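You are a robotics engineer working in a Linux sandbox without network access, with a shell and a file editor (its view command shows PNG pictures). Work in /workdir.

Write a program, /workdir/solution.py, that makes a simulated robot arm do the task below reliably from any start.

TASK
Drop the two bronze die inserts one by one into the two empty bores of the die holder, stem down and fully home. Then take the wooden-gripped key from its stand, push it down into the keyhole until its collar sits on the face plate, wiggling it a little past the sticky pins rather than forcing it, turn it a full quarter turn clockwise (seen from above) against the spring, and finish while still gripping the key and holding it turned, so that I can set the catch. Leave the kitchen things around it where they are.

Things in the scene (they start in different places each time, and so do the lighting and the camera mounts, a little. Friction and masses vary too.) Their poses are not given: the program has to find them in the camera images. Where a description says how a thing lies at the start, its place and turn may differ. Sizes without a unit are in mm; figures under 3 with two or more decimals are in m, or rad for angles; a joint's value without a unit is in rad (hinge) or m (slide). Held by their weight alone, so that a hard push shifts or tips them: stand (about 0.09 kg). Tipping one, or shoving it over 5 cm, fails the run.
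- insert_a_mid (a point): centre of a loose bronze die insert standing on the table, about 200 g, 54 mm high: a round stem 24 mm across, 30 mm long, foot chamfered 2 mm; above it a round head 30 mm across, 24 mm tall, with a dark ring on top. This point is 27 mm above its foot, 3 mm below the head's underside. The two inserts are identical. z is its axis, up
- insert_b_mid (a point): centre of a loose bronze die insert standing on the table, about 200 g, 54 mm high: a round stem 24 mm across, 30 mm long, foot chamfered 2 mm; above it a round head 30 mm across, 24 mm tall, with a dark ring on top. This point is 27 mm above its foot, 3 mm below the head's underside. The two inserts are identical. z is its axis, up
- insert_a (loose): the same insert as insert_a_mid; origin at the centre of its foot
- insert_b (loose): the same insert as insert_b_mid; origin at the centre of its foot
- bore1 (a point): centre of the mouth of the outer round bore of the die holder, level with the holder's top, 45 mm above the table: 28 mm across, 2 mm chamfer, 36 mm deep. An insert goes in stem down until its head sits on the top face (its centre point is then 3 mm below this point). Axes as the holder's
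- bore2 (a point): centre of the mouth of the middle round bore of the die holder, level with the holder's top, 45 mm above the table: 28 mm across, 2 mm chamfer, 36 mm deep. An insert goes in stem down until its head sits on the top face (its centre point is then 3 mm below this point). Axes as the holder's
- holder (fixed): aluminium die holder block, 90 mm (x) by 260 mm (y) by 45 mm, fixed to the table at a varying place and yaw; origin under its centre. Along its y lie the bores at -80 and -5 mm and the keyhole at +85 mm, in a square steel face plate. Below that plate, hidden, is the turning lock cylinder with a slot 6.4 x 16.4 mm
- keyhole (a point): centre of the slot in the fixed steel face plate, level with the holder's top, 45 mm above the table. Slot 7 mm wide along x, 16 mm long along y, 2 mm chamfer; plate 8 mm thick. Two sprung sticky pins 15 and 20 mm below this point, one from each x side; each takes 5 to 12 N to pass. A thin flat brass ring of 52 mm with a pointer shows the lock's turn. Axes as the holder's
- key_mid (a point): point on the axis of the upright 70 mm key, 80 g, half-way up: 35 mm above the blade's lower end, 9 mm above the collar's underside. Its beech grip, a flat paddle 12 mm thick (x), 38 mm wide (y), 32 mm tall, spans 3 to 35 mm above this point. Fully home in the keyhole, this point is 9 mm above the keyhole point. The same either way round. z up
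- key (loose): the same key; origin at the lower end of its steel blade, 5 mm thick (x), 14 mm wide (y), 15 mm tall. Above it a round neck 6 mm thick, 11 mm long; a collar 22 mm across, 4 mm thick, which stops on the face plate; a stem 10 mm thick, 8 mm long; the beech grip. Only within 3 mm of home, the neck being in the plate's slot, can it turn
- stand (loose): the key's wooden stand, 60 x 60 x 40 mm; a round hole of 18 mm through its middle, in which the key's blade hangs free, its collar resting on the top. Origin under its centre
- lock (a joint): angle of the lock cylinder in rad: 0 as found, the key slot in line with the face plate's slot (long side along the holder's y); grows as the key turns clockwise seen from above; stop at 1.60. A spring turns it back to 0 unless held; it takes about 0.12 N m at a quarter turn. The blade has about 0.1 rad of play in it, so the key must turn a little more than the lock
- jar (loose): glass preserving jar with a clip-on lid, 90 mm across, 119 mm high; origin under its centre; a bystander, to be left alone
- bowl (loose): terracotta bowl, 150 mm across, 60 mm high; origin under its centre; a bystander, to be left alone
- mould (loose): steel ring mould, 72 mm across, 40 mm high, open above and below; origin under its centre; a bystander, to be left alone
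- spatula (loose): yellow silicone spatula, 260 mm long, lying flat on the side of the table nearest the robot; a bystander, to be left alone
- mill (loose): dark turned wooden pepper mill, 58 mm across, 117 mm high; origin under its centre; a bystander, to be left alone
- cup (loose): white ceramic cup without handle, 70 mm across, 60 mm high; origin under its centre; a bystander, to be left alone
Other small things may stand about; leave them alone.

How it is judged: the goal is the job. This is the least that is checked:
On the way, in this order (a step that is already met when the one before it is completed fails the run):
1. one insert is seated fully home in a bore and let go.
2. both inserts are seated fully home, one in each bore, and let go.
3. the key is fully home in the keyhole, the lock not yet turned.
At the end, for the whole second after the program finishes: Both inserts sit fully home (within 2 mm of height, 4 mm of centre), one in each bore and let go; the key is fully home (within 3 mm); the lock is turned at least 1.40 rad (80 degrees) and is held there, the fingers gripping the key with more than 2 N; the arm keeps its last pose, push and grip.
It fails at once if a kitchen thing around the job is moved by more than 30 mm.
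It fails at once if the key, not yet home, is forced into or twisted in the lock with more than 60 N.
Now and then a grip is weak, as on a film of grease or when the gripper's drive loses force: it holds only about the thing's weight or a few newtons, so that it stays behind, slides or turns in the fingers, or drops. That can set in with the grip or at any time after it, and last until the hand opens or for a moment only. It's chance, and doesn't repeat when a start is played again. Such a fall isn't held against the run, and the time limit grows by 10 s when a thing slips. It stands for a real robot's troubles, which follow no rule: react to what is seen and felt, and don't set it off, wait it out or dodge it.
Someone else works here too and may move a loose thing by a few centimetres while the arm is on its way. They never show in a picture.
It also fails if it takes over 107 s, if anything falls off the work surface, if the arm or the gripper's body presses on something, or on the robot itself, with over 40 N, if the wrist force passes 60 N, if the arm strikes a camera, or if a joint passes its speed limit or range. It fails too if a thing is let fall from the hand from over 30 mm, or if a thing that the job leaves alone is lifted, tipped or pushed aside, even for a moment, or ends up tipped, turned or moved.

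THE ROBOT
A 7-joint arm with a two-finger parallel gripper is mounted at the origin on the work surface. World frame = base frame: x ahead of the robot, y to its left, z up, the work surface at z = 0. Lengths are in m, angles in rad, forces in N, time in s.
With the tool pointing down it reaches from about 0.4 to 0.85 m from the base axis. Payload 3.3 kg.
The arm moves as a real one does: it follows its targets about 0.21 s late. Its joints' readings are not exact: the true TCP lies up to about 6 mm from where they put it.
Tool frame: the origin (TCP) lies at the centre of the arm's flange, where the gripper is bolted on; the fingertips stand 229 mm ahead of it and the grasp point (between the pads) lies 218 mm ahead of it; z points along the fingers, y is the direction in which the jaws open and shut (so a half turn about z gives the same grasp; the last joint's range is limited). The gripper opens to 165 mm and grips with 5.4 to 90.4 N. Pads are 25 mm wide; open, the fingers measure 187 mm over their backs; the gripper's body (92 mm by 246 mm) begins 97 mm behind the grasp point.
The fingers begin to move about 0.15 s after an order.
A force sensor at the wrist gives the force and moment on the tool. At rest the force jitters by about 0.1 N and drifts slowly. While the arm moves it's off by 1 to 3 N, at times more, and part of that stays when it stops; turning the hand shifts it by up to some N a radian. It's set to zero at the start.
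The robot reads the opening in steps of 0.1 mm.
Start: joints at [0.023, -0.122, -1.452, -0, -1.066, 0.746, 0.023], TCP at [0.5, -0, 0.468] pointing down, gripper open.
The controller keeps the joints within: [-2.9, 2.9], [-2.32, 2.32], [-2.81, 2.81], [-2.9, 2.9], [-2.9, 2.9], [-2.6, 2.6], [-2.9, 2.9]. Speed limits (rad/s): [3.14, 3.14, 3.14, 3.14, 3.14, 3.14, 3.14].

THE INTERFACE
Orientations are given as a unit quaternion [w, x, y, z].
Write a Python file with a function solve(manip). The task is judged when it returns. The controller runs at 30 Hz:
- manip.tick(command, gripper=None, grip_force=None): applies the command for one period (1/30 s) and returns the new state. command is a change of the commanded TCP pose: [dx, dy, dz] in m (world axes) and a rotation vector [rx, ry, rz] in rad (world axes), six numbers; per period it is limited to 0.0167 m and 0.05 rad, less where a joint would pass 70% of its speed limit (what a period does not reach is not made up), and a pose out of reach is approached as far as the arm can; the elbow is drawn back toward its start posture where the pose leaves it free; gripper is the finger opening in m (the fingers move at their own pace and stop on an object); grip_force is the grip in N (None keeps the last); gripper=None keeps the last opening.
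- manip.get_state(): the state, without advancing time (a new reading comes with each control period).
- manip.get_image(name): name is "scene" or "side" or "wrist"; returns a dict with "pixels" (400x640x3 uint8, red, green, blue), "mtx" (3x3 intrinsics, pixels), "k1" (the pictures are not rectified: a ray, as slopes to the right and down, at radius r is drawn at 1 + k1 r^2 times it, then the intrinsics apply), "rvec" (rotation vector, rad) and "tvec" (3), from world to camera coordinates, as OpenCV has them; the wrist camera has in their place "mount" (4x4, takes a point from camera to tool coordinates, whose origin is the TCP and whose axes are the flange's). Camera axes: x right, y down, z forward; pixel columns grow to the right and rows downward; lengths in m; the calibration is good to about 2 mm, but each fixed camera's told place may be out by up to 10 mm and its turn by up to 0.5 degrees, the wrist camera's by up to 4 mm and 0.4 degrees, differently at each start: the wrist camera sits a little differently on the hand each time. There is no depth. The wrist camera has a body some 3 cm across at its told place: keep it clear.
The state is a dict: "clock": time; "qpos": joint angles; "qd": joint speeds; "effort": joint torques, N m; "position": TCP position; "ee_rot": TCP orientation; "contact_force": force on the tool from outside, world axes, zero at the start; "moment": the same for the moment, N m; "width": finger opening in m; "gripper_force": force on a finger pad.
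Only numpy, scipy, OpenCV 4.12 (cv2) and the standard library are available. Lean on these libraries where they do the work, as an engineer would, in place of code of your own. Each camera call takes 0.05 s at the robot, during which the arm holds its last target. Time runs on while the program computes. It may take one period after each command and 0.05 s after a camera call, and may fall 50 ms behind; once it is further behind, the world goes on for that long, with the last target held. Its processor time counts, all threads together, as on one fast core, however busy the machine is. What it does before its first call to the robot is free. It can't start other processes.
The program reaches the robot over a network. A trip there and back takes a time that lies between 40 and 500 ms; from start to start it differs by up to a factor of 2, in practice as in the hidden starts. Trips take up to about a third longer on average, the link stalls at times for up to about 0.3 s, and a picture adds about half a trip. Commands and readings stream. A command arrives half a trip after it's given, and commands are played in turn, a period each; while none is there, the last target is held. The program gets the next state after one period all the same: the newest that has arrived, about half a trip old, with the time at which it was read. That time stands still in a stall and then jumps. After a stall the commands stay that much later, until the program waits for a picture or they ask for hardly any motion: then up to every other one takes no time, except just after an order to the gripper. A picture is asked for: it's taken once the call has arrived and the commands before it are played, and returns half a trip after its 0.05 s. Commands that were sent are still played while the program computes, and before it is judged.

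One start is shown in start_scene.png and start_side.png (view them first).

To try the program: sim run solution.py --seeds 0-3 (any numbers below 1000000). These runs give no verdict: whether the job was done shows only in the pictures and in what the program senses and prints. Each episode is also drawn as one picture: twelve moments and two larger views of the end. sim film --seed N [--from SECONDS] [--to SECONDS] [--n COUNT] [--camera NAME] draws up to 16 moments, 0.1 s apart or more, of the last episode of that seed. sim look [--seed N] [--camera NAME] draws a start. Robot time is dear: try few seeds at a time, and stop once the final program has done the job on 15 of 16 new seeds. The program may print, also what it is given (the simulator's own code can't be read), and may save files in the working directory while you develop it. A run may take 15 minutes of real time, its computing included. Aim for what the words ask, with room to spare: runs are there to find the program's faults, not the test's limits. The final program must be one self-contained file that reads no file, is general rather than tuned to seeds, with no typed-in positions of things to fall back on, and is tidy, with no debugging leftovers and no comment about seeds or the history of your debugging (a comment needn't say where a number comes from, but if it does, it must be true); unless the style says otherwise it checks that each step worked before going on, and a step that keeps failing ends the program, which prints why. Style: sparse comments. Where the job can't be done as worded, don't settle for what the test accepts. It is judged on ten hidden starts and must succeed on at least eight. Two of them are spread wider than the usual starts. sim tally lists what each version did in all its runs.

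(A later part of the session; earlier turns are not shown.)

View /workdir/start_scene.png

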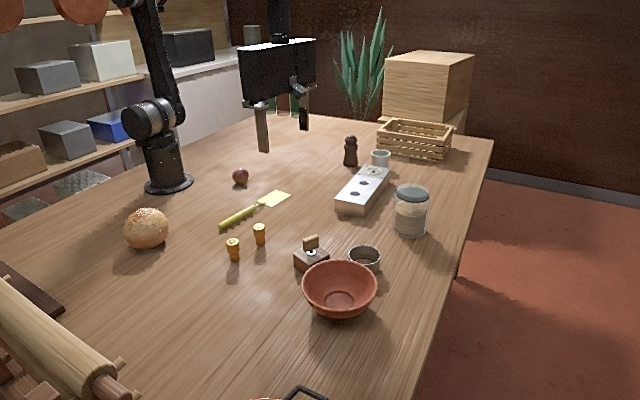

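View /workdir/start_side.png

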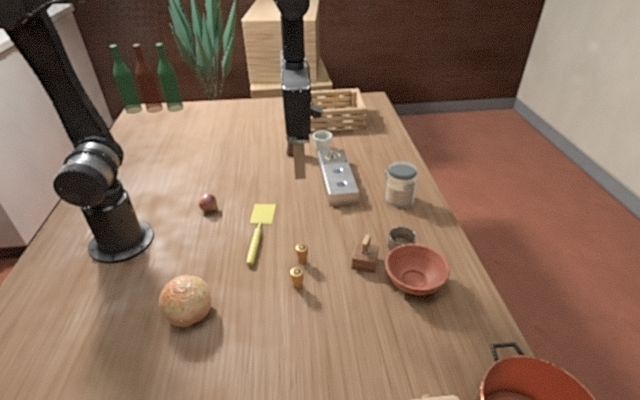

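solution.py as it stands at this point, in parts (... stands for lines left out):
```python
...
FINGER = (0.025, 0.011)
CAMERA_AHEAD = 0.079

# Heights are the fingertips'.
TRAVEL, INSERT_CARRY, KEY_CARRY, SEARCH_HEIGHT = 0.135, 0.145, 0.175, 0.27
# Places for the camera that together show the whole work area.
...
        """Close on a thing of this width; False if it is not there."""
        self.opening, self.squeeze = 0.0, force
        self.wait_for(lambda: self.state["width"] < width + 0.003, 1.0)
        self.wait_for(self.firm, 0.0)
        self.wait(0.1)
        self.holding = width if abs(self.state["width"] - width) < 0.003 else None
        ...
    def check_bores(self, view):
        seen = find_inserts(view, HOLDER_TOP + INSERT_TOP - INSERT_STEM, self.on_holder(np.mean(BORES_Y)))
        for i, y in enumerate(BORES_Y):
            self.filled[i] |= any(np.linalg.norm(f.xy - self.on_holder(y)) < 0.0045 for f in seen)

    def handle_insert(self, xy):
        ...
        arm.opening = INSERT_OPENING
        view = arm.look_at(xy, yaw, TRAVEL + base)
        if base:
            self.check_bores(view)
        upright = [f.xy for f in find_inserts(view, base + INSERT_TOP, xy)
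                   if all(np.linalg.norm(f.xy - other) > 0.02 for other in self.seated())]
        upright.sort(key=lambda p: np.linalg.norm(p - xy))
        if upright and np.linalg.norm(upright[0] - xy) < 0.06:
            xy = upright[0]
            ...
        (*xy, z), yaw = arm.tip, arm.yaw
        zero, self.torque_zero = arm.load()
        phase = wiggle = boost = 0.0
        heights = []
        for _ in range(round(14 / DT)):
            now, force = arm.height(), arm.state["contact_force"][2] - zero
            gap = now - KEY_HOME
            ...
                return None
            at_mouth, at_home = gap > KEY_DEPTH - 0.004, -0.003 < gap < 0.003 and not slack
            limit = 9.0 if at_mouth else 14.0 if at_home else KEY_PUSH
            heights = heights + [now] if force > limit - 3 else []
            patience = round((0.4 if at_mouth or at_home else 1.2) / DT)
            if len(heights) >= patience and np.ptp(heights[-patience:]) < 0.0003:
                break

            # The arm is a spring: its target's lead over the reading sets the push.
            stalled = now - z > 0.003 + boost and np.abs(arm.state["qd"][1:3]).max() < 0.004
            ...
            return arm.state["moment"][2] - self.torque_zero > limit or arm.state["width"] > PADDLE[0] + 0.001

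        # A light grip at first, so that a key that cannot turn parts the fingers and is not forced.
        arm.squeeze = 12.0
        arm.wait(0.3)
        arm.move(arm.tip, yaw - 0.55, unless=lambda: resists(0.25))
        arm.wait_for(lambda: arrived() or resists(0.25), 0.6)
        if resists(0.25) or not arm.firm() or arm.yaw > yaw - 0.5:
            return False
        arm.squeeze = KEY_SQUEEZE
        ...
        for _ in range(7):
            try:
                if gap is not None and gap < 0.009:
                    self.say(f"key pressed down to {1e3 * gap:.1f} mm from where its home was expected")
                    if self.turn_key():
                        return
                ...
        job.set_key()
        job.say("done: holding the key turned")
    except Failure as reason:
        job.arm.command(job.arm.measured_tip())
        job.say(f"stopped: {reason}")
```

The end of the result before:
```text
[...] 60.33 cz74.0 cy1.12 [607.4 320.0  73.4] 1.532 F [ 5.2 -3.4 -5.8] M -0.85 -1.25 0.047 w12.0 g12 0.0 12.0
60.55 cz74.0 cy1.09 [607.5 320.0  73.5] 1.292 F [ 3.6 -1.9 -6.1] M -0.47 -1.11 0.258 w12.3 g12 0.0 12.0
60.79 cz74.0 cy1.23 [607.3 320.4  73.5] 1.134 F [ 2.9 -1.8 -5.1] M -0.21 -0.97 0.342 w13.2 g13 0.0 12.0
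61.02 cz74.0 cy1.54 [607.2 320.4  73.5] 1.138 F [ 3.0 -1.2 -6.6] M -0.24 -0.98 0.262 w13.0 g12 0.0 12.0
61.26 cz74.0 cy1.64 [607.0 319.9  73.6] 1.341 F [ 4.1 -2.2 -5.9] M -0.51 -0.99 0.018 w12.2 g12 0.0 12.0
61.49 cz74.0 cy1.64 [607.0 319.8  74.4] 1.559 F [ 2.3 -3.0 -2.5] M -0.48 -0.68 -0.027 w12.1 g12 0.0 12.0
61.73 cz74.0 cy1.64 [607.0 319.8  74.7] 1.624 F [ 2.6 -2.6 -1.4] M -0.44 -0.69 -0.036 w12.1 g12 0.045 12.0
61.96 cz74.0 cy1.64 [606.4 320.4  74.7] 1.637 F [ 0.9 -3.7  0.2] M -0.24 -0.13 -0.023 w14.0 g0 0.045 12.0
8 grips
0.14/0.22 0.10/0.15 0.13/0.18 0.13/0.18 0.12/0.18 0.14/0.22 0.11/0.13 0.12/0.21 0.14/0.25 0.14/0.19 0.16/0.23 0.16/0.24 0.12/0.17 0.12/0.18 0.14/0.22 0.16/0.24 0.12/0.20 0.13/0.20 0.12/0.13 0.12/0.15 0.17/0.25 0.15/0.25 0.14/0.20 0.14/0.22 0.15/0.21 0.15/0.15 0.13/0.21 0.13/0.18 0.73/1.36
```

```bash
cd /workdir; sed -i 's/arm.squeeze = 12.0/arm.squeeze = 10.0/; s/yaw - 0.55, unless/yaw - 0.5, unless/; s/arm.yaw > yaw - 0.5:/arm.yaw > yaw - 0.45:/; s/resists(0.25)/resists(0.23)/g' solution.py
cat > t6.py <<'E'
import pickle,sys
exec(open('solution.py').read())
np.set_printoptions(precision=1,suppress=True,linewidth=200,floatmode='fixed',sign=' ')
for fn in sys.argv[1:]:
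    rec,log=pickle.load(open(fn,'rb'))
    V=[(View(im,s),s) for n,im,s in rec]; V=[v for v,s in V if np.abs(s['qd']).max()<.004 or s['position'][2]>.4]
    c=next(i for i,v in enumerate(V) if abs(v.tool_R[1,0])>.8)
    H=next(h for h in map(find_holder,V[:c]) if h)
    H,corr=calibrate([V[c+1],V[c]],H); kh=H.xy+rot2(H.yaw)@[0,.085]
    v=V[-1]; v.correct(corr); K=fit_paddle(v,find_keys(v,v.eye[:2])[0]); yk=yaw_across(K.xy,K.yaw); yh=H.yaw+np.pi/2
    tip=np.array([s['position']+tool_rotation(s).apply([0,0,.229]) for *_,s in log]); M=np.array([s['moment'] for *_,s in log]); G=np.array([s['gripper_force'] for *_,s in log])
    g=np.where((np.linalg.norm(tip[:,:2]-K.xy,axis=1)<.005)&(G>50)&(tip[:,2]<.063))[0][-3]
    near=np.linalg.norm(tip[:,:2]-kh,axis=1)<.006
    f=lambda a,b:np.where(near&(tip[:,2]>a)&(tip[:,2]<b))[0][:12]
    z,m,a=f(.096,.1),f(.0935,.096),f(.083,.088)
    dM=np.median(M[a],0)-np.median(M[z],0)
    print(fn[6:12],'corr',corr*1e3,'grasp err',(tip[g,:2]-K.xy)@rot2(yk)*1e3,'mouth',(tip[m,:2].mean(0)-kh)@rot2(yh)*1e3,'in slot',(tip[a,:2].mean(0)-kh)@rot2(yh)*1e3,'lat',np.array([-dM[1],dM[0]])/.27@rot2(yh),'dyaw %.2f'%(yk-yh))
E
python3 t6.py d/run_{a58a88,29f784,d2df66,3a075c,5511c8,44d421,053e6d,d56d2c,bdc884,af35f6,4247f8,72a02f,8c3146,eca896,d818fd,a0920f}.pkl
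```

```text
a58a88 corr [-2.2  0.3  1.4] grasp err [-0.1  0.2] mouth [-0.1  0.1] in slot [-0.1  0.0] lat [ 0.0  0.0] dyaw -0.39
29f784 corr [-0.8 -4.4  3.1] grasp err [-0.2 -0.1] mouth [-0.2  0.1] in slot [-0.1  0.0] lat [-0.0 -0.0] dyaw -2.13
d2df66 corr [ 0.1  2.3  3.1] grasp err [ 0.2 -0.0] mouth [ 0.2  0.2] in slot [ 0.3  0.2] lat [ 0.1  0.0] dyaw 0.01
3a075c corr [-3.1 -0.3  2.8] grasp err [-0.1  0.4] mouth [-0.1  0.3] in slot [ 0.0 -0.0] lat [ 0.0 -0.0] dyaw -0.49
5511c8 corr [ 2.0 -0.6  3.6] grasp err [-0.1  0.2] mouth [-0.0  0.1] in slot [ 0.2 -0.2] lat [ 1.4 -0.0] dyaw -0.51
44d421 corr [-2.7  0.6  3.2] grasp err [ 0.2  1.2] mouth [ 0.0  0.0] in slot [ 0.3 -0.2] lat [ 1.3  0.0] dyaw -0.10
053e6d corr [-0.4 -2.6  1.1] grasp err [ 0.2  0.3] mouth [ 0.0  0.2] in slot [ 0.1  0.2] lat [ 0.0 -0.0] dyaw 0.61
d56d2c corr [-1.0 -0.3  2.2] grasp err [ 0.1  0.3] mouth [ 0.0  0.0] in slot [ 0.0 -0.1] lat [ 0.0 -0.0] dyaw -0.15
bdc884 corr [ 1.6  0.8  2.4] grasp err [ 0.1 -0.0] mouth [-0.0  0.1] in slot [ 0.1 -0.1] lat [-0.0 -0.0] dyaw 0.21
af35f6 corr [-1.3  0.5 -0.0] grasp err [-0.2 -0.0] mouth [-0.0 -0.0] in slot [-0.2 -0.1] lat [-0.1 -0.0] dyaw -2.44
4247f8 corr [-1.8  0.7  4.1] grasp err [ 0.0  0.1] mouth [ 0.0  0.3] in slot [ 0.1  0.2] lat [ 0.2  0.0] dyaw 0.18
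72a02f corr [ 3.1 -3.8 -0.5] grasp err [-0.1 -0.1] mouth [-0.2  0.2] in slot [-0.1  0.0] lat [ 0.0 -0.0] dyaw 0.04
8c3146 corr [-1.8 -3.4  0.7] grasp err [ 0.2  0.3] mouth [ 0.1  0.1] in slot [-0.1 -0.2] lat [ 0.0 -0.2] dyaw -0.21
eca896 corr [-3.9 -1.5  1.3] grasp err [ 0.2  0.3] mouth [ 0.0  0.0] in slot [ 0.3 -0.2] lat [ 1.3 -0.0] dyaw 0.05
d818fd corr [-2.5 -0.2  2.2] grasp err [ 0.1  0.1] mouth [ 0.0  0.1] in slot [ 0.0  0.0] lat [-0.0 -0.0] dyaw 0.12
a0920f corr [-1.9 -0.8 -0.5] grasp err [-0.6 -0.0] mouth [-0.1  0.1] in slot [-1.0 -0.5] lat [-0.0 -0.0] dyaw -2.67
```

```bash
cd /workdir; python3 - <<'E'
s=open('solution.py').read()
def rep(a,b):
    global s
    assert s.count(a)==1,(a,s.count(a)); s=s.replace(a,b)
rep("        heights = []\n","        since, level = arm.state[\"clock\"], z\n")
rep('''            heights = heights + [now] if force > limit - 3 else []
            patience = round((0.4 if at_mouth or at_home else 1.2) / DT)
            if len(heights) >= patience and np.ptp(heights[-patience:]) < 0.0003:
                break
''','''            if force < limit - 3 or abs(now - level) > 0.0003:
                since, level = arm.state["clock"], now
            if arm.state["clock"] - since > (0.45 if at_mouth or at_home else 1.2):
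                break
''')
rep("self.wait_for(self.firm, 0.0)","self.wait_for(self.firm, 0.15)")
rep("self.on_holder(y)) < 0.0045","self.on_holder(y)) < 0.006")
rep('''            self.check_bores(view)
        upright''','''            self.check_bores(view)
            if any(np.linalg.norm(xy - bore) < 0.02 for bore in self.seated()):
                return
        upright''')
rep('''        job.arm.command(job.arm.measured_tip())
''','''        job.arm.holding = None
        job.arm.command(job.arm.measured_tip())
''')
rep('''            self.say(f"key pressed down to {1e3 * gap:.1f} mm from where its home was expected")''','''            self.say(f"key pressed down, fingertips {1e3 * gap:+.1f} mm from their expected height")''')
rep("# Heights are the fingertips'.","# Heights of the hand are those of its fingertips.")
open('solution.py','w').write(s)
E
cat solution.py | sed -n 1,480p
```

```bash
cd /workdir; sed -n '480,$p' solution.py
```

```text
"""Seat two die inserts in the holder, then push the key home and hold it turned."""
from collections import Counter, namedtuple

import cv2
import numpy as np
from scipy.optimize import least_squares
from scipy.spatial.transform import Rotation

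cv2.setNumThreads(1)

DT = 1 / 30
TIP = 0.229                     # flange to fingertips
HOLDER_TOP = 0.045
HOLDER_SIZE = (0.090, 0.260)
BORES_Y = (-0.080, -0.005)
KEYHOLE_Y = 0.085
INSERT_TOP, INSERT_STEM, INSERT_HEAD = 0.054, 0.030, 0.030
HEAD_OFFSET = 0.015             # from an insert's middle to the middle of its head
STAND_TOP, STAND_SIDE = 0.040, 0.060
KEY_LENGTH, KEY_DEPTH = 0.070, 0.026
KEY_TOP = STAND_TOP - KEY_DEPTH + KEY_LENGTH
PADDLE, PADDLE_HEIGHT = (0.012, 0.038), 0.032
FINGER = (0.025, 0.011)
CAMERA_AHEAD = 0.079

# Heights of the hand are those of its fingertips.
TRAVEL, INSERT_CARRY, KEY_CARRY, SEARCH_HEIGHT = 0.135, 0.145, 0.175, 0.27
# Places for the camera that together show the whole work area.
VIEWS_RIGHT = [(0.42, -0.20), (0.35, -0.34), (0.41, -0.02), (0.66, -0.18), (0.55, -0.42)]
VIEWS_LEFT = [(0.50, 0.15), (0.68, 0.15), (0.42, 0.30)]
LEAD = 0.008
INSERT_OPENING, INSERT_GRASP, INSERT_SQUEEZE = 0.054, 0.037, 40.0
BORE_TRIES = 0.006 * np.array([(0, 0), (1, 0), (-1, 0), (0, 1), (0, -1), (2, 0), (-2, 0)])
LYING_TILT, STANDING_TILT = np.radians(-30), np.radians(57)
KEY_OPENING, KEY_GRASP = 0.045, 0.022
KEY_HOME = HOLDER_TOP - KEY_DEPTH + KEY_LENGTH - KEY_GRASP
KEY_SQUEEZE, KEY_PUSH, KEY_HOLD = 60.0, 25.0, 7.0
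KEY_TURN = np.pi / 2 + 0.1      # a quarter turn and the blade's play

Found = namedtuple("Found", "score xy yaw miss", defaults=[None])


class Failure(Exception):
    pass


def rot2(a):
    return np.array([[np.cos(a), -np.sin(a)], [np.sin(a), np.cos(a)]])


def wrap(a, period=2 * np.pi):
    return (a + period / 2) % period - period / 2


def at(xy, z):
    xy = np.asarray(xy, float)
    return np.concatenate([xy, np.full(xy.shape[:-1] + (1,), z)], -1)


def bearing(xy):
    return np.arctan2(xy[1], xy[0])


def tool_rotation(state):
    return Rotation.from_quat(state["ee_rot"], scalar_first=True)


# ---------------------------------------------------------------- pictures

class View:
    """A wrist picture with the pose it was taken from."""

    def __init__(self, image, state, correction=np.zeros(3)):
        self.rgb = image["pixels"].astype(np.float32)
        self.K, self.k1 = np.array(image["mtx"]), image["k1"]
        self.mount = np.array(image["mount"])
        self.tool_p, self.tool_R = np.array(state["position"]), tool_rotation(state).as_matrix()
        self.R = self.tool_R @ self.mount[:3, :3]
        self.correct(correction)
        rows, cols = np.indices(self.rgb.shape[:2])
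        right, down = (cols - self.K[0, 2]) / self.K[0, 0], (rows - self.K[1, 2]) / self.K[1, 1]
        beside_fingers = (down < 0.28) & (np.abs(right) > 0.28 + 5 * state["width"])
        self.clear = ((down < -0.07) | ((down < 0.03) & (np.abs(right) > 0.28)) | beside_fingers)

    def correct(self, correction):
        self.eye = self.tool_p + self.tool_R @ (self.mount[:3, 3] + correction)

    def project(self, points):
        c = (points - self.eye) @ self.R
        s = c[..., :2] / np.maximum(c[..., 2:], 1e-3)
        s = s * (1 + self.k1 * np.minimum((s * s).sum(-1, keepdims=True), 3))
        return s * np.diag(self.K)[:2] + self.K[:2, 2]

    def ground(self, pixels, z):
        """Where the rays through the pixels meet the level z."""
        px = np.asarray(pixels, float).reshape(-1, 1, 2)
        s = cv2.undistortPoints(px, self.K, np.array([self.k1, 0, 0, 0]))[:, 0]
        rays = at(s, 1.0) @ self.R.T
        return self.eye[:2] + rays[:, :2] * ((z - self.eye[2]) / rays[:, 2])[:, None]

    def sample(self, xy, z):
        """Colours at a 2-D array of places on the level z, and which of them are in sight."""
        px = self.project(at(xy, z)).astype(np.float32)
        rgb = cv2.remap(self.rgb, px, None, cv2.INTER_LINEAR, borderMode=cv2.BORDER_REPLICATE)
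        return rgb, cv2.remap(self.clear.view(np.uint8), px, None, cv2.INTER_NEAREST) > 0

    def grid(self, z, step, around=None, radius=0.0):
        """World places covering what is in sight on the level z, or a square of it."""
        if around is not None:
            return around + np.dstack(kernel_grid(radius, step))
        h, w = self.clear.shape
        corners = self.ground([[0, 0], [w, 0], [0, 0.7 * h], [w, 0.7 * h]], z)
        lo, hi = corners.min(0), corners.max(0)
        return np.dstack(np.meshgrid(np.arange(lo[0], hi[0], step), np.arange(lo[1], hi[1], step)))

    def table_colour(self):
        return np.median(self.rgb[::6, ::6][self.clear[::6, ::6]], axis=0)


def brightness(rgb):
    return np.log(rgb.mean(-1) + 8)


def warmth(rgb):
    return (rgb[..., 0] - rgb[..., 2]) / (rgb[..., 0] + rgb[..., 2] + 16)


def redness(rgb):
    return (rgb[..., 0] - rgb[..., 1]) / (rgb[..., 0] + rgb[..., 1] + 16)


def goldness(rgb):
    return (rgb[..., 1] - rgb[..., 2]) / (rgb[..., 1] + rgb[..., 2] + 16)


def yellowness(rgb):
    return rgb[..., 1] - rgb[..., 2]


def kernel_grid(radius, step, yaw=0.0):
    n = round(radius / step)
    xy = np.dstack(np.meshgrid(*[np.arange(-n, n + 1) * step] * 2)) @ rot2(yaw)
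    return xy[..., 0], xy[..., 1]


def box_distance(x, y, size):
    return np.maximum(np.abs(x) - size[0] / 2, np.abs(y) - size[1] / 2)


def mean_over(image, region):
    return cv2.filter2D(image.astype(np.float32), -1, (region / region.sum()).astype(np.float32),
                        borderType=cv2.BORDER_CONSTANT)


def peaks(score, grid, floor, apart, yaws=None, most=12):
    score, found = score.copy(), []
    while len(found) < most:
        i = np.unravel_index(np.argmax(score), score.shape)
        if score[i] < floor:
            break
        found.append(Found(float(score[i]), grid[i], 0.0 if yaws is None else float(yaws[i])))
        score[np.linalg.norm(grid - grid[i], axis=-1) < apart] = -np.inf
    return found


def edge_points(view, points, normals, z, reach, signal):
    """Move each point along its normal to where signal(colours) is highest; returns pixels."""
    step = 0.0002
    t = np.arange(-reach, reach + step / 2, step)
    rgb, seen = view.sample(points[:, None] + normals[:, None] * t[:, None], z)
    response = signal(rgb)
    best = response.argmax(1)
    top = response.max(1, keepdims=True)
    near = np.abs(t - t[best][:, None]) < 0.0012
    weight = np.maximum(response - 0.5 * top, 0) * near + 1e-12
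    shift = (weight * t).sum(1) / weight.sum(1)
    good = seen.all(1) & (best > 1) & (best < len(t) - 2) & (top[:, 0] > 0)
    return view.project(at(points + normals * shift[:, None], z)), good


def fall(values):
    return -cv2.GaussianBlur(np.gradient(values, axis=1).astype(np.float32), (0, 0), 2, sigmaY=0.01)


def circle_outline(centre, radius, n):
    a = np.linspace(0, 2 * np.pi, n, endpoint=False)
    normals = np.c_[np.cos(a), np.sin(a)]
    return np.asarray(centre) + radius * normals, normals


def box_outline(size, spacing, margin):
    points, normals = [], []
    for axis in (0, 1):
        half = size[1 - axis] / 2 - margin
        for sign in (-1, 1):
            normal = sign * np.eye(2)[axis]
            for t in np.linspace(-half, half, int(2 * half / spacing) + 1):
                points.append(normal * size[axis] / 2 + t * np.eye(2)[1 - axis])
                normals.append(normal)
    return np.array(points), np.array(normals)


def fit_outline(view, found, z, parts, reaches, turns=True):
    """Fit a flat shape to the picture. Each part is (points, normals, signal) and may be
    evenly larger or smaller than drawn. The score is the share of its points that agree."""
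    pose = np.r_[found.xy, found.yaw, np.zeros(len(parts))]
    points, normals = (np.vstack([p[i] for p in parts]) for i in (0, 1))
    part = np.concatenate([np.full(len(p[0]), i) for i, p in enumerate(parts)])
    for reach in reaches:
        R = rot2(pose[2])
        hits = [edge_points(view, (p + n * grow) @ R.T + pose[:2], n @ R.T, z, reach, signal)
                for (p, n, signal), grow in zip(parts, pose[3:])]
        good = np.concatenate([h[1] for h in hits])
        if good.mean() < 0.3:
            return Found(0.0, found.xy, found.yaw)
        pixels = np.vstack([h[0] for h in hits])
        seen = view.ground(pixels, z)

        def miss(q, places=None):
            local = ((view.ground(pixels, z) if places is None else places) - q[:2]) @ rot2(q[2])
            return 1e3 * (((local - points) * normals).sum(1) - q[3:][part])[good]

        def residual(q):
            return np.r_[miss(q, seen), 200 * q[3:], 0 if turns else 1e3 * (q[2] - found.yaw)]

        pose = least_squares(residual, pose, loss="soft_l1", f_scale=0.3, x_scale=1e-3,
                             max_nfev=15).x
    return Found(float((np.abs(miss(pose)) < 0.8).sum() / len(points)), pose[:2], float(pose[2]), miss)


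# ---------------------------------------------------------------- the things

def find_inserts(view, z=INSERT_TOP, around=None, radius=0.08):
    """Upright inserts, by the dark ring on their yellow top."""
    step = 0.0012
    grid = view.grid(z, step, around, radius)
    rgb, seen = view.sample(grid, z)
    r = np.hypot(*kernel_grid(0.0145, step))
    ring, rim = (r > 0.0045) & (r < 0.009), (r > 0.0095) & (r < 0.0145)
    pattern = np.where(ring, 0, np.where(r < 0.0145, 1, 0.6)).astype(np.float32)
    score = 1.0
    for channel in (yellowness(rgb), rgb[..., 0]):
        padded = np.pad(channel, len(r) // 2, mode="edge")
        match = cv2.matchTemplate(padded, cv2.GaussianBlur(pattern, (0, 0), 0.8), cv2.TM_CCOEFF_NORMED)
        score = np.minimum(score, match)
    yellow = yellowness(rgb)
    score[mean_over(yellow, rim) < 1.25 * np.maximum(mean_over(yellow, ring), 16)] = 0
    score[mean_over(seen, r < 0.011) < 0.99] = 0
    parts = [(*circle_outline((0, 0), 0.009, 32), lambda c: -fall(c[..., 0]))]
    return [fit_outline(view, f, z, parts, (0.003, 0.002), turns=False)._replace(score=f.score)
            for f in peaks(score, grid, 0.53, 0.025)]


def find_holder(view):
    """The holder, as a grey oblong on the warm wood."""
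    step = 0.003
    grid = view.grid(HOLDER_TOP, step)
    rgb, seen = view.sample(grid, HOLDER_TOP)
    grey = np.clip(1 - 2 * warmth(rgb) / warmth(view.table_colour()), -1, 1) * seen
    best = Found(0.0, None, 0.0)
    for yaw in np.arange(-np.pi / 2, np.pi / 2, np.radians(5)):
        x, y = kernel_grid(0.15, step, yaw)
        d = box_distance(x, y, HOLDER_SIZE)
        inside, outside = (d < 0) & (d > -0.022), (d > 0) & (d < 0.015)
        shape = cv2.filter2D(grey.astype(np.float32), -1, (inside / inside.sum() - outside / outside.sum())
                             .astype(np.float32), borderType=cv2.BORDER_CONSTANT) / 2
        i = np.unravel_index(np.argmax(shape), shape.shape)
        if shape[i] > best.score:
            best = Found(float(shape[i]), grid[i], yaw)
    if best.score < 0.45:
        return None
    best = max((fit_holder(view, best._replace(yaw=best.yaw + flip)) for flip in (0, np.pi)),
               key=lambda f: f.score)
    return best if best.score > 0.5 else None


def fit_holder(view, guess):
    edge = (*box_outline(HOLDER_SIZE, 0.008, 0.006), lambda c: -fall(warmth(c)))
    ring = (*circle_outline((0, KEYHOLE_Y), 0.025, 48), lambda c: warmth(c) - warmth(c).mean(1, keepdims=True))
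    bores = [circle_outline((0, y), 0.0145, 20) for y in BORES_Y]
    bores = (*(np.vstack(b) for b in zip(*bores)), lambda c: -fall(brightness(c)))
    rough = fit_outline(view, guess, HOLDER_TOP, [edge], (0.012,))
    return fit_outline(view, rough, HOLDER_TOP, [edge, ring, bores], (0.005, 0.003))


def calibrate(views, holder):
    """From pictures of the holder with the hand turned differently: the holder's pose and
    the camera's true place on the hand, relative to the told one."""
    fits = [fit_holder(view, holder) for view in views]
    if min(f.score for f in fits) < 0.25:
        return None, None

    def residual(q):
        for view in views:
            view.correct(q[:3])
        return np.concatenate([f.miss(q[3:]) for f in fits] + [100 * q[:3], 200 * q[6:]])

    q = least_squares(residual, np.r_[0, 0, 0, fits[0].xy, fits[0].yaw, 0, 0, 0], loss="soft_l1",
                      f_scale=0.3, x_scale=1e-3, max_nfev=30).x
    return Found(float(np.mean(np.abs(residual(q)) < 0.8)), q[3:5], q[5]), q[:3]


def wood_tones(rgb):
    return np.stack([brightness(rgb), 3 * warmth(rgb), 6 * redness(rgb)], -1).astype(np.float32)


def box_corners(size, yaw):
    return np.array([[-1, -1], [1, -1], [1, 1], [-1, 1]]) * np.array(size) / 2 @ rot2(yaw).T


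def match_outline(view, z, around, radius, outline, yaws):
    """How well the picture's edges follow the polygon outline(yaw), for each place near
    `around`. Edges across the outline count against it, so that wood grain cancels."""
    step = 0.001
    n = int(max(np.linalg.norm(outline(yaw), axis=1).max() for yaw in yaws) / step) + 2
    grid = view.grid(z, step, around, radius + n * step)
    rgb, seen = view.sample(grid, z)
    gy, gx = np.gradient(cv2.GaussianBlur(wood_tones(rgb), (0, 0), 1.0), axis=(0, 1))
    energy = ((gx * gx + gy * gy).sum(-1) + 0.025 ** 2)[..., None]
    field = np.dstack([(gx * gx - gy * gy).sum(-1), (2 * gx * gy).sum(-1)]) / energy * seen[..., None]
    scores = []
    for yaw in yaws:
        kernel = np.zeros((2 * n + 1, 2 * n + 1, 2), np.float32)
        corners = outline(yaw) / step + n
        for a, b in zip(corners, np.roll(corners, 1, 0)):
            angle = 2 * float(np.arctan2(*(b - a)[::-1]))
            cv2.line(kernel, np.rint(a).astype(int), np.rint(b).astype(int), (-np.cos(angle), -np.sin(angle)))
        match = cv2.matchTemplate(field.astype(np.float32), kernel, cv2.TM_CCORR)
        scores.append(match / kernel.any(-1).sum())
    return np.max(scores, 0), yaws[np.argmax(scores, 0)], grid[n:-n, n:-n]


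def match_paddle(view, around, top, radius):
    def silhouette(yaw):
        corners, eye = box_corners(PADDLE, yaw), view.eye[:2] - around
        shrink = (view.eye[2] - top) / (view.eye[2] - top + PADDLE_HEIGHT)
        both = np.vstack([corners, eye + (corners - eye) * shrink])
        return cv2.convexHull(both.astype(np.float32))[:, 0]

    return match_outline(view, top, around, radius, silhouette, np.radians(np.arange(-90, 90, 6)))


def find_keys(view, around=None, radius=0.08):
    """The key in its stand: a speck of steel in warm wood, under a paddle, amid a square."""
    step = 0.002
    grid = view.grid(STAND_TOP, step, around, radius)
    rgb, seen = view.sample(grid, STAND_TOP)
    cold = np.clip(0.75 - warmth(rgb) / warmth(view.table_colour()), 0, 0.75) * seen
    r = np.hypot(*kernel_grid(0.028, step))
    speck = mean_over(cold, r < 0.012) - 4 * mean_over(cold, (r > 0.016) & (r < 0.028))
    found = []
    for collar in peaks(speck, grid, 0.015, 0.03):
        stand, _, places = match_outline(view, STAND_TOP, collar.xy, 0.014,
                                         lambda yaw: box_corners((STAND_SIDE,) * 2, yaw),
                                         np.radians(np.arange(0, 90, 5)))
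        if stand.max() < 0.28:
            continue
        paddle, yaws, _ = match_paddle(view, collar.xy, KEY_TOP, 0.014)
        stand = cv2.dilate(stand, np.ones((7, 7)))
        found += peaks(np.sqrt(np.maximum(stand, 0) * np.maximum(paddle, 0)), places, 0.38, 1.0, yaws)
    return sorted(found, key=lambda f: -f.score)


def fit_paddle(view, guess, top=KEY_TOP):
    def contrast(rgb):
        tones = wood_tones(rgb)
        return np.sqrt(sum(fall(tones[..., i]) ** 2 for i in range(3)))

    parts = [(*box_outline(PADDLE, 0.001, 0.0025), contrast)]
    return fit_outline(view, guess, top - 0.001, parts, (0.003, 0.002, 0.0015))


def find_bronze(view):
    """Patches of bronze of about an insert's size, however it lies."""
    step, z = 0.002, 0.03
    grid = view.grid(z, step)
    rgb, seen = view.sample(grid, z)
    gain = goldness(rgb) - goldness(view.table_colour())
    possible = seen & (redness(rgb) > 0.05) & (redness(rgb) < 0.22) & (rgb[..., 1] > 45)
    bronze = np.clip((gain - 0.015) / 0.06, 0, 1) * possible
    r = np.hypot(*kernel_grid(0.05, step))
    return peaks(mean_over(bronze, r < 0.02) - 2 * mean_over(bronze, (r > 0.036) & (r < 0.05)), grid, 0.35, 0.05)


def find_lying(view, base, around):
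    """An insert on its side on the level `base`. Its yaw points from foot to head."""
    half = np.array([(-27, 12), (3, 12), (3, 15), (27, 15)]) * 1e-3
    profile = np.vstack([half, half[::-1] * (1, -1)])
    score, yaws, places = match_outline(view, base + 0.014, around, 0.03, lambda yaw: profile @ rot2(yaw).T,
                                        np.radians(np.arange(-180, 180, 6)))
    return next(iter(peaks(score, places, 0.38, 1.0, yaws)), None)


# ---------------------------------------------------------------- free room

def local_xy(grid, xy, yaw):
    return np.moveaxis((grid - xy) @ rot2(yaw), -1, 0)


def covered(grid, boxes):
    return np.any([box_distance(*local_xy(grid, xy, yaw), size) < 0 for xy, yaw, size in boxes], 0)


def not_table(view, grid):
    rgb, seen = view.sample(grid, 0.03)
    table = view.table_colour()
    odd = (np.abs(warmth(rgb) - warmth(table)) > 0.12) | (np.abs(redness(rgb) - redness(table)) > 0.04)
    return odd & seen, seen


def freest_yaw(view, centre, boxes, preferred):
    """The hand's yaw at which the open fingers have most room beside an insert."""
    grid = view.grid(0.0, 0.002, centre, 0.06)
    taken = 0.5 * not_table(view, grid)[0] + covered(grid, boxes)

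    def cost(yaw):
        x, y = local_xy(grid, centre, yaw)
        gap = box_distance(x, np.abs(y) - (INSERT_OPENING + FINGER[1]) / 2, FINGER)
        weight = np.exp(-np.maximum(gap, 0) / 0.006) * (np.hypot(x, y) > 0.02)
        return (taken * weight).sum() / weight.sum() + 0.015 * abs(yaw - preferred)

    return min(preferred + np.radians(np.arange(-90, 91, 10)), key=cost)


def freest_site(views, boxes):
    """A bare spot within reach, with room for the hand leaning low toward the robot."""
    grid = np.dstack(np.meshgrid(np.arange(0.25, 0.8, 0.008), np.arange(-0.55, 0.45, 0.008)))
    odd, seen = np.sum([not_table(view, grid) for view in views], 0)
    taken = (odd + 0.05) / (seen + 0.15) + 3 * covered(grid, boxes)

    def cost(xy):
        x, y = local_xy(grid, xy, bearing(xy))
        fingers = box_distance(x + 0.01, y, (0.13, 0.12)) < 0
        body = box_distance(x + 0.13, y, (0.17, 0.30)) < 0
        return 2 * taken[fingers].mean() + taken[body].mean()

    return min((rot2(a) @ [r, 0] for r in (0.62, 0.66, 0.70) for a in np.arange(-0.7, 0.4, 0.04)),
               key=cost)


# ---------------------------------------------------------------- the arm

class Dropped(Exception):
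    pass


def hand_rotation(yaw, tilt):
    return Rotation.from_euler("ZY", [yaw, np.pi - tilt])


def capped(vector, length):
    return vector * min(1.0, length / (np.linalg.norm(vector) + 1e-12))


class Arm:
    """Moves the point between the fingertips. At yaw 0 the camera is on the side away from the
    robot; a positive tilt swings the fingers toward the camera's side."""

    def __init__(self, manip):
        self.manip, self.state = manip, manip.get_state()
        self.tip, self.yaw, self.tilt = self.measured_tip(), 0.0, 0.0
        self.opening = self.squeeze = self.holding = None
        self.delay = 0.3
        self.correction = np.zeros(3)
        self.trust_reading()

    def measured_tip(self):
        return self.state["position"] + tool_rotation(self.state).apply([0, 0, TIP])

    def height(self):
        return self.measured_tip()[2]

    def turn_error(self):
        return (tool_rotation(self.state) * hand_rotation(self.yaw, self.tilt).inv()).as_rotvec()

    def still(self, below=0.012):
        return np.abs(self.state["qd"]).max() < below

    def on_target(self):
        return np.linalg.norm(self.measured_tip() - self.tip) < 0.001 and np.linalg.norm(self.turn_error()) < 0.01
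```

```text
        return np.linalg.norm(self.measured_tip() - self.tip) < 0.001 and np.linalg.norm(self.turn_error()) < 0.01

    def firm(self):
        return self.state["gripper_force"] > 0.85 * self.squeeze

    def trust_reading(self):
        """At rest in free air the reading is the controller's target, whatever it has cut short."""
        self.sent = np.array(self.state["position"]), tool_rotation(self.state)

    def command(self, tip, yaw=None, tilt=None):
        self.tip = np.array(tip, float)
        self.yaw = self.yaw if yaw is None else yaw
        self.tilt = self.tilt if tilt is None else tilt
        rotation = hand_rotation(self.yaw, self.tilt)
        shift = capped(self.tip - rotation.apply([0, 0, TIP]) - self.sent[0], 0.0166)
        turn = capped((rotation * self.sent[1].inv()).as_rotvec(), 0.0499)
        self.sent = self.sent[0] + shift, Rotation.from_rotvec(turn) * self.sent[1]
        self.state = self.manip.tick(np.r_[shift, turn], self.opening, self.squeeze)
        if self.holding and self.state["width"] < 0.5 * self.holding:
            self.holding = None
            raise Dropped

    def wait(self, seconds):
        for _ in range(round(seconds / DT)):
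            self.command(self.tip)

    def wait_for(self, condition, timeout):
        for _ in range(round((timeout + self.delay) / DT)):
            if condition():
                return True
            self.wait(DT)
        return condition()

    def load(self, seconds=0.15):
        """The mean upward force and anticlockwise torque on the hand."""
        values = []
        for _ in range(round(seconds / DT)):
            self.wait(DT)
            values.append((self.state["contact_force"][2], self.state["moment"][2]))
        return np.mean(values, 0)

    def move(self, tip, yaw=None, tilt=None, unless=lambda: False):
        """A smooth straight move, slowed down while a grip is weak, broken off if unless()."""
        start = np.r_[self.tip, self.yaw, self.tilt]
        end = np.r_[tip, self.yaw if yaw is None else yaw, self.tilt if tilt is None else tilt]
        turn, lean = np.abs(end - start)[3:]
        swing = lean + turn * np.sin(max(abs(start[4]), abs(end[4])))
        distance = np.linalg.norm((end - start)[:3]) + TIP * swing
        duration = max(distance / 0.24, np.hypot(turn, lean) / 0.75, 1.15 * distance ** (1 / 3), DT)
        t, pace = 0.0, 1.0
        while t < 1 and not unless():
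            pace = max(pace - 0.05, 0.5) if self.holding and not self.firm() else min(pace + 0.05, 1.0)
            t = min(t + pace * DT / duration, 1.0)
            pose = start + t ** 3 * (10 - 15 * t + 6 * t * t) * (end - start)
            self.command(pose[:3], pose[3], pose[4])

    def rise(self, z):
        if self.tip[2] < z:
            self.move(at(self.tip[:2], z))

    def settle(self):
        for _ in range(3):
            if self.wait_for(lambda: self.still() and self.on_target(), 1.0):
                return
            if self.still():
                self.trust_reading()
        if np.linalg.norm(self.measured_tip() - self.tip) > 0.004:
            raise Failure("the arm cannot reach its target")

    def look(self, precise=True):
        """A picture from rest: one taken on the move does not match the joint readings."""
        self.wait(0.45 if precise else 0.2)
        for _ in range(5):
            before = self.state["clock"]
            image = self.manip.get_image("wrist")
            self.state = self.manip.get_state()
            self.delay = float(np.clip((self.state["clock"] - before - 0.05) / 1.5, 0.1, 0.8))
            if self.still(0.004 if precise else 0.04):
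                break
        if self.still(0.004) and not self.on_target():
            self.trust_reading()
        return View(image, self.state, self.correction)

    def look_at(self, xy, yaw, z=TRAVEL, precise=True):
        self.rise(TRAVEL)
        self.move(at(xy - rot2(yaw) @ [CAMERA_AHEAD, 0], z), yaw, 0.0)
        return self.look(precise)

    def lower(self, z, limit=6.0):
        """Down to z; False if something is in the way. The target never leads the reading by
        more than LEAD, which bounds the force however late the readings come."""
        zero = min(self.state["contact_force"][2], 4.0)
        for _ in range(round(8 / DT)):
            now = self.height()
            if self.state["contact_force"][2] - zero > limit:
                self.command(at(self.tip[:2], now))
                return False
            if now < z + 0.001:
                return True
            self.command(at(self.tip[:2], min(self.tip[2], max(z, now - LEAD, self.tip[2] - 0.03 * DT))))
        return False

    def grip(self, width, force):
        """Close on a thing of this width; False if it is not there."""
        self.opening, self.squeeze = 0.0, force
        self.wait_for(lambda: self.state["width"] < width + 0.003, 1.0)
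        self.wait_for(self.firm, 0.15)
        self.wait(0.1)
        self.holding = width if abs(self.state["width"] - width) < 0.003 else None
        return self.holding is not None

    def release(self, opening):
        self.opening, self.holding = opening, None
        self.wait_for(lambda: self.state["width"] > opening - 0.006, 1.0)

    def take(self, z, width, force, opening, lift=0.006):
        """Go down to z, grip, and lift slowly. A grip that gives way is set down and renewed."""
        xy = self.tip[:2]
        for _ in range(3):
            if not (self.lower(z) and self.grip(width, force)):
                break
            for _ in range(round(2 / DT)):
                if not self.firm() or self.height() > z + lift:
                    break
                self.command(at(xy, min(self.tip[2] + 0.04 * DT, z + lift + 0.014)))
            if self.firm():
                return True
            self.holding = None
            self.move(at(xy, min(self.tip[2], self.height() + 0.002)))
            self.wait(self.delay + 0.2)
            self.lower(z)
            self.release(opening)
        self.release(opening)
        return False


# ---------------------------------------------------------------- the job

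def yaw_across(xy, paddle_yaw):
    """The hand's yaw with the pads on the paddle's flats and room to turn a quarter clockwise."""
    middle = bearing(xy) + 0.9
    return middle + wrap(paddle_yaw + np.pi / 2 - middle, np.pi)


def likeliest_slot(misses):
    """Where to try next, given the (x, y, height) at which the blade has stopped so far.
    Within 3 mm of the slot it sinks into the chamfer; within about 1.5 mm it goes in."""
    grid = np.dstack(kernel_grid(0.012, 0.0005))
    off = np.abs(grid[:, :, None] - misses[:, :2]).max(-1)
    plate = misses[:, 2] + np.clip(0.003 - off, 0, 0.002)
    misfit = ((plate - plate.mean(-1, keepdims=True)) / 0.0002) ** 2
    belief = np.prod(np.where(off < 0.0015, 0.01, 1) / (1 + misfit), -1) / (1 + (grid ** 2).sum(-1) / 0.004 ** 2) ** 2
    return grid.reshape(-1, 2)[cv2.blur(belief, (7, 7)).argmax()]


class Job:
    def __init__(self, manip):
        self.arm = Arm(manip)
        self.holder = self.key = None
        self.inserts, self.ruled_out, self.overviews = [], [], []
        self.filled = [False, False]
        self.setbacks = Counter()
        self.torque_zero = 0.0

    def say(self, text):
        print(f"{self.arm.state['clock']:5.1f} s: {text}")

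    def setback(self, text):
        self.say(text)
        self.setbacks[text] += 1
        if self.setbacks[text] >= 3:
            raise Failure(f"three times over, {text}")

    def on_holder(self, y):
        return self.holder.xy + rot2(self.holder.yaw) @ [0, y]

    def level_at(self, xy):
        return HOLDER_TOP if covered(xy, [(self.holder.xy, self.holder.yaw, HOLDER_SIZE)]) else 0.0

    def seated(self):
        return [self.on_holder(y) for y, full in zip(BORES_Y, self.filled) if full]

    def known_boxes(self):
        boxes = [(self.holder.xy, self.holder.yaw, HOLDER_SIZE)]
        boxes += [(xy, 0.0, (0.034, 0.034)) for xy in self.inserts]
        return boxes + [(self.key.xy, yaw, (0.066, 0.066)) for yaw in (0, np.pi / 4) if self.key]

    # ------------------------------------------------------------ finding things

    def note(self, view, fallen=False):
        """Add what a picture shows of the things still missing."""
        self.overviews.append(view)
        self.holder = self.holder or find_holder(view)
        self.key = self.key or next(iter(find_keys(view)), None)
        if all(self.filled):
            return
        for found in find_inserts(view) + (find_bronze(view) if fallen else []):
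            gaps = [np.linalg.norm(found.xy - xy) - 0.045 for xy in self.inserts]
            gaps += [np.linalg.norm(found.xy - xy) - 0.025 for xy in self.seated() + self.ruled_out]
            if min(gaps, default=1) > 0 and 0.3 < np.linalg.norm(found.xy) < 0.85:
                self.inserts.append(found.xy)

    def search(self, done, views, fallen=False):
        for xy in views:
            if not done():
                self.note(self.arm.look_at(np.array(xy), 0.0, SEARCH_HEIGHT, precise=False), fallen)
        return done()

    def survey(self):
        self.arm.opening = INSERT_OPENING
        self.note(self.arm.look(precise=False))
        self.search(lambda: len(self.inserts) >= 2, VIEWS_RIGHT[:2])
        if not self.search(lambda: self.holder, VIEWS_LEFT + VIEWS_RIGHT):
            raise Failure("the holder was not found")
        for z in (TRAVEL, TRAVEL + 0.04, TRAVEL + 0.02):
            yaw = wrap(self.holder.yaw, np.pi)
            spot = at(self.on_holder(KEYHOLE_Y) + rot2(yaw) @ [-0.075, -0.060], z)
            views = []
            for turn in (np.pi / 2, 0.0):
                self.arm.move(spot, yaw + turn)
                views.append(self.arm.look())
            holder, correction = calibrate(views[::-1], self.holder)
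            if holder and holder.score > 0.6:
                self.holder, self.arm.correction = holder, correction
                return self.say(f"holder found at {holder.xy.round(3)}")
            self.holder = find_holder(views[1]) or self.holder
        raise Failure("the close pictures of the holder do not agree")

    # ------------------------------------------------------------ inserts

    def check_bores(self, view):
        seen = find_inserts(view, HOLDER_TOP + INSERT_TOP - INSERT_STEM, self.on_holder(np.mean(BORES_Y)))
        for i, y in enumerate(BORES_Y):
            self.filled[i] |= any(np.linalg.norm(f.xy - self.on_holder(y)) < 0.006 for f in seen)

    def handle_insert(self, xy):
        """Look closely at the insert near xy, then seat it or, if it lies on its side, stand it up."""
        arm, base = self.arm, self.level_at(xy)
        yaw = 0.0 if np.linalg.norm(xy) > 0.43 else bearing(xy) + 1.3
        arm.opening = INSERT_OPENING
        view = arm.look_at(xy, yaw, TRAVEL + base)
        if base:
            self.check_bores(view)
            if any(np.linalg.norm(xy - bore) < 0.02 for bore in self.seated()):
                return
        upright = [f.xy for f in find_inserts(view, base + INSERT_TOP, xy)
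                   if all(np.linalg.norm(f.xy - other) > 0.02 for other in self.seated())]
        upright.sort(key=lambda p: np.linalg.norm(p - xy))
        if upright and np.linalg.norm(upright[0] - xy) < 0.06:
            xy = upright[0]
            self.inserts = upright[1:] + [p for p in self.inserts
                                          if all(np.linalg.norm(p - q) > 0.045 for q in upright)]
            arm.move(at(xy, base + 0.10), freest_yaw(view, xy, self.known_boxes(), yaw))
            arm.move(at(xy, base + INSERT_TOP + 0.007))
            arm.settle()
            if arm.take(base + INSERT_GRASP, INSERT_HEAD, INSERT_SQUEEZE, INSERT_OPENING):
                return self.seat_insert()
            self.setback("the grasp of the insert failed")
            return self.inserts.insert(0, xy)
        lying = find_lying(view, base, xy)
        if not lying:
            self.setback("no loose insert is where one was expected")
            return self.ruled_out.append(xy)
        head = local_xy(lying.xy + rot2(lying.yaw) @ [HEAD_OFFSET, 0], self.holder.xy, self.holder.yaw)
        if not base and box_distance(*head, HOLDER_SIZE) < 0.04:
            self.inserts.insert(0, self.pull_clear(lying))
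        else:
            self.inserts.insert(0, self.stand_up(lying, base))

    def seat_insert(self):
        arm = self.arm
        bore = self.on_holder(BORES_Y[0 if self.filled[1] else 1])
        home = INSERT_GRASP + HOLDER_TOP - INSERT_STEM
        above = home + INSERT_STEM + 0.008
        arm.rise(INSERT_CARRY)
        arm.move(at(bore, INSERT_CARRY), np.clip(arm.yaw, -0.7, 0.7))
        for offset in BORE_TRIES:
            arm.move(at(bore + rot2(arm.yaw) @ offset, above))
            arm.settle()
            arm.lower(home - 0.005, 5.0)
            if arm.height() < home + INSERT_STEM - 0.008:
                break
            self.say("the insert missed the bore")
            arm.rise(above)
        else:
            raise Failure("the insert does not enter the bore")
        arm.release(INSERT_OPENING)
        middle = self.on_holder(np.mean(BORES_Y))
        self.check_bores(arm.look_at(middle, arm.yaw, precise=False))
        self.say(f"{sum(self.filled)} of 2 inserts seated")
        if not any(np.array_equal(bore, xy) for xy in self.seated()):
            self.inserts.insert(0, bore)

    def pull_clear(self, lying):
        """Draw a fallen insert away from the holder's side. Returns where it is afterwards."""
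        arm = self.arm
        self.say("drawing a fallen insert away from the holder")
        local = local_xy(lying.xy, self.holder.xy, self.holder.yaw)
        gaps = np.abs(local) - np.array(HOLDER_SIZE) / 2
        away = rot2(self.holder.yaw) @ (np.sign(local) * np.eye(2)[gaps.argmax()])
        xy = lying.xy + away * max(0.017 - gaps.max(), 0)
        arm.opening = 0.075
        arm.move(at(xy, 0.10), wrap(bearing(away), np.pi))
        arm.move(at(xy, 0.065))
        arm.settle()
        if not arm.lower(0.012):
            self.setback("the fallen insert could not be reached")
            return lying.xy
        arm.opening, arm.squeeze = 0.0, 10.0
        arm.wait(0.6)
        arm.move(at(xy + 0.05 * away, 0.013))
        arm.release(0.075)
        return lying.xy + 0.05 * away

    def stand_up(self, lying, base):
        """Grip a fallen insert's head at a slant, swing it upright and set it on the table.
        Returns where it is afterwards."""
        arm = self.arm
        self.say("standing a fallen insert up")
        site = freest_site(self.overviews, self.known_boxes())
        xy = lying.xy + rot2(lying.yaw) @ [HEAD_OFFSET - 0.003, 0]
        yaw = bearing(xy) + np.clip(wrap(lying.yaw - bearing(xy)), -2.7, 2.7)
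        arm.move(at(xy, TRAVEL + base), yaw, LYING_TILT)
        arm.move(at(xy, max(base + 0.045, 0.065)))
        arm.settle()
        arm.lower(base + 0.002, 4.0)
        z = arm.height() + 0.002
        arm.rise(z)
        arm.wait(arm.delay + 0.3)
        if z > base + 0.02 or not arm.take(z, INSERT_HEAD, INSERT_SQUEEZE, INSERT_OPENING):
            self.setback("the fallen insert could not be gripped")
            return lying.xy
        arm.rise(INSERT_CARRY)
        arm.move(at(site, INSERT_CARRY), bearing(site), STANDING_TILT)
        arm.move(at(site, 0.07))
        arm.settle()
        arm.lower(0.025, 4.0)
        arm.wait(0.2)
        arm.release(INSERT_OPENING)
        return site

    def place_inserts(self):
        self.inserts.sort(key=lambda xy: np.linalg.norm(xy - self.holder.xy))
        for _ in range(10):
            if not self.search(lambda: self.inserts, VIEWS_RIGHT + VIEWS_LEFT, fallen=True):
                raise Failure("an insert was not found")
            try:
                self.handle_insert(self.inserts.pop(0))
            except Dropped:
                self.say("the insert slipped out of the hand")
                self.arm.opening = INSERT_OPENING
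                others = len(self.inserts)
                self.search(lambda: len(self.inserts) > others, [self.arm.measured_tip()[:2]], fallen=True)
                self.inserts = self.inserts[others:] + self.inserts[:others]
            if all(self.filled):
                return
        raise Failure("the inserts could not be seated")

    # ------------------------------------------------------------ key

    def locate_key(self):
        """Measure the paddle from straight above, where its top hides its sides."""
        for _ in range(5):
            if not self.search(lambda: self.key, VIEWS_RIGHT[::-1] + VIEWS_LEFT):
                raise Failure("the key is not in its stand")
            view = self.arm.look_at(self.key.xy, yaw_across(self.key.xy, self.key.yaw))
            self.key = next(iter(find_keys(view, self.key.xy)), None)
            if self.key:
                fit = fit_paddle(view, self.key)
                across, along = np.abs((fit.xy - view.eye[:2]) @ rot2(fit.yaw))
                if fit.score > 0.5 and across < 0.007 and along < 0.015:
                    self.key = fit
                    return
        raise Failure("the key's paddle could not be measured")

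    def pick_key(self):
        arm = self.arm
        arm.opening = KEY_OPENING
        self.locate_key()
        arm.move(at(self.key.xy, KEY_TOP + 0.025), yaw_across(self.key.xy, self.key.yaw))
        arm.move(at(self.key.xy, KEY_TOP + 0.007))
        arm.settle()
        return arm.take(KEY_TOP - KEY_GRASP, PADDLE[0], KEY_SQUEEZE, KEY_OPENING, lift=0.016)

    def push_key(self, slack=0.0):
        """Press the key down, wiggling while it resists. Returns the fingertips' height above
        KEY_HOME at a firm stop, or None if they slid down the paddle."""
        arm = self.arm
        (*xy, z), yaw = arm.tip, arm.yaw
        zero, self.torque_zero = arm.load()
        phase = wiggle = boost = 0.0
        since, level = arm.state["clock"], z
        for _ in range(round(14 / DT)):
            now, force = arm.height(), arm.state["contact_force"][2] - zero
            gap = now - KEY_HOME
            if gap < -0.007 - slack:
                arm.move(at(xy, now), yaw)
                return None
            at_mouth, at_home = gap > KEY_DEPTH - 0.004, -0.003 < gap < 0.003 and not slack
            limit = 9.0 if at_mouth else 14.0 if at_home else KEY_PUSH
            if force < limit - 3 or abs(now - level) > 0.0003:
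                since, level = arm.state["clock"], now
            if arm.state["clock"] - since > (0.45 if at_mouth or at_home else 1.2):
                break

            # The arm is a spring: its target's lead over the reading sets the push.
            stalled = now - z > 0.003 + boost and np.abs(arm.state["qd"][1:3]).max() < 0.004
            boost = np.clip(boost + (0.002 if stalled and force < limit else -0.0005) * DT, 0, 0.006)
            lead = (0.005 if gap > 0.014 and force < 3 else 0.0035) + boost
            if force < limit:
                z = min(z, max(z - 0.016 * DT, now - lead))
            elif force > limit + 4:
                z += 0.002 * DT

            phase += 2 * np.pi * 1.2 * DT
            wiggle = np.clip(wiggle + (0.2 if force > 2.5 and gap > 0.002 - slack else -0.1), 0, 1)
            sway = rot2(yaw) @ [0, 0.0006 * wiggle * np.cos(phase)]
            arm.command(at(xy + sway, z), yaw + 0.045 * wiggle * np.sin(phase))
        if at_mouth:
            arm.move(at(xy, now), yaw)
        else:
            arm.move(at(xy, now + (z - now) * min(1.0, KEY_HOLD / max(force, 1.0))), yaw)
        return gap

    def enter_keyhole(self, keyhole, yaw):
        arm, misses = self.arm, []
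        arm.rise(KEY_CARRY)
        arm.move(at(keyhole, KEY_CARRY), yaw)
        aim = at(keyhole, KEY_HOME + KEY_DEPTH + 0.006)
        for _ in range(12):
            arm.move(aim)
            arm.settle()
            gap = self.push_key()
            if gap is None or gap < KEY_DEPTH - 0.004:
                return gap
            self.say("the key stopped at the keyhole's mouth")
            misses.append((*local_xy(arm.measured_tip()[:2], keyhole, yaw), gap))
            aim = at(keyhole + rot2(yaw) @ likeliest_slot(np.array(misses)), KEY_HOME + gap + 0.004)
            arm.rise(aim[2])
        raise Failure("the key does not enter the keyhole")

    def turn_key(self):
        """Turn the key a quarter turn; True if the spring is then felt against a firm grip."""
        arm, yaw = self.arm, self.arm.yaw

        def arrived():
            return abs(arm.turn_error()[2]) < 0.03

        def resists(limit):
            return arm.state["moment"][2] - self.torque_zero > limit or arm.state["width"] > PADDLE[0] + 0.001

        # A light grip at first, so that a key that cannot turn parts the fingers and is not forced.
        arm.squeeze = 10.0
        arm.wait(0.3)
        arm.move(arm.tip, yaw - 0.5, unless=lambda: resists(0.23))
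        arm.wait_for(lambda: arrived() or resists(0.23), 0.6)
        if resists(0.23) or not arm.firm() or arm.yaw > yaw - 0.45:
            return False
        arm.squeeze = KEY_SQUEEZE
        arm.move(arm.tip, yaw - KEY_TURN, unless=lambda: resists(0.45))
        arm.wait_for(lambda: arrived() and arm.still(), 1.0)
        torque = arm.load(0.3)[1] - self.torque_zero
        turned = yaw - arm.yaw - arm.turn_error()[2]
        self.say(f"key turned {turned:.2f} rad against {torque:.2f} N m")
        return (turned > KEY_TURN - 0.05 and torque > 0.05 and arm.firm()
                and arm.state["width"] < PADDLE[0] + 0.001)

    def regrip_key(self, yaw, slack):
        """Let go of the key, which stands in the keyhole, grip it anew and press it home.
        With slack the fingers take it that much higher, as it may still stand on a pin."""
        arm, xy, z = self.arm, self.arm.tip[:2], KEY_HOME + slack
        arm.holding = None
        arm.move(at(xy, max(arm.tip[2], arm.height())), yaw)
        arm.wait(0.3)
        arm.release(KEY_OPENING)
        arm.rise(z)
        arm.settle()
        if not (arm.lower(z) and arm.grip(PADDLE[0], KEY_SQUEEZE)):
            raise Failure("the key is no longer in the keyhole")
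        return self.push_key(slack)

    def set_key(self):
        arm, keyhole = self.arm, self.on_holder(KEYHOLE_Y)
        yaw = yaw_across(keyhole, self.holder.yaw)
        for _ in range(5):
            try:
                if self.pick_key():
                    gap = self.enter_keyhole(keyhole, yaw)
                    break
                self.setback("the grasp of the key failed")
            except Dropped:
                self.say("the key slipped out of the hand")
                if np.linalg.norm(arm.measured_tip()[:2] - keyhole) < 0.01:
                    gap = None
                    break
        else:
            raise Failure("the key could not be brought to the lock")
        for _ in range(7):
            try:
                if gap is not None and gap < 0.009:
                    self.say(f"key pressed down, fingertips {1e3 * gap:+.1f} mm from their expected height")
                    if self.turn_key():
                        return
                self.say("the key is not home or not firmly held; gripping it anew")
                only_weak = gap is not None and abs(gap) < 0.003 and not arm.firm()
                gap = self.regrip_key(yaw, 0.0 if only_weak else 0.005)
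            except Dropped:
                gap = None
        raise Failure("the key could not be pushed home and turned")


def solve(manip):
    job = Job(manip)
    try:
        job.survey()
        job.place_inserts()
        job.set_key()
        job.say("done: holding the key turned")
    except Failure as reason:
        job.arm.holding = None
        job.arm.command(job.arm.measured_tip())
        job.say(f"stopped: {reason}")
```

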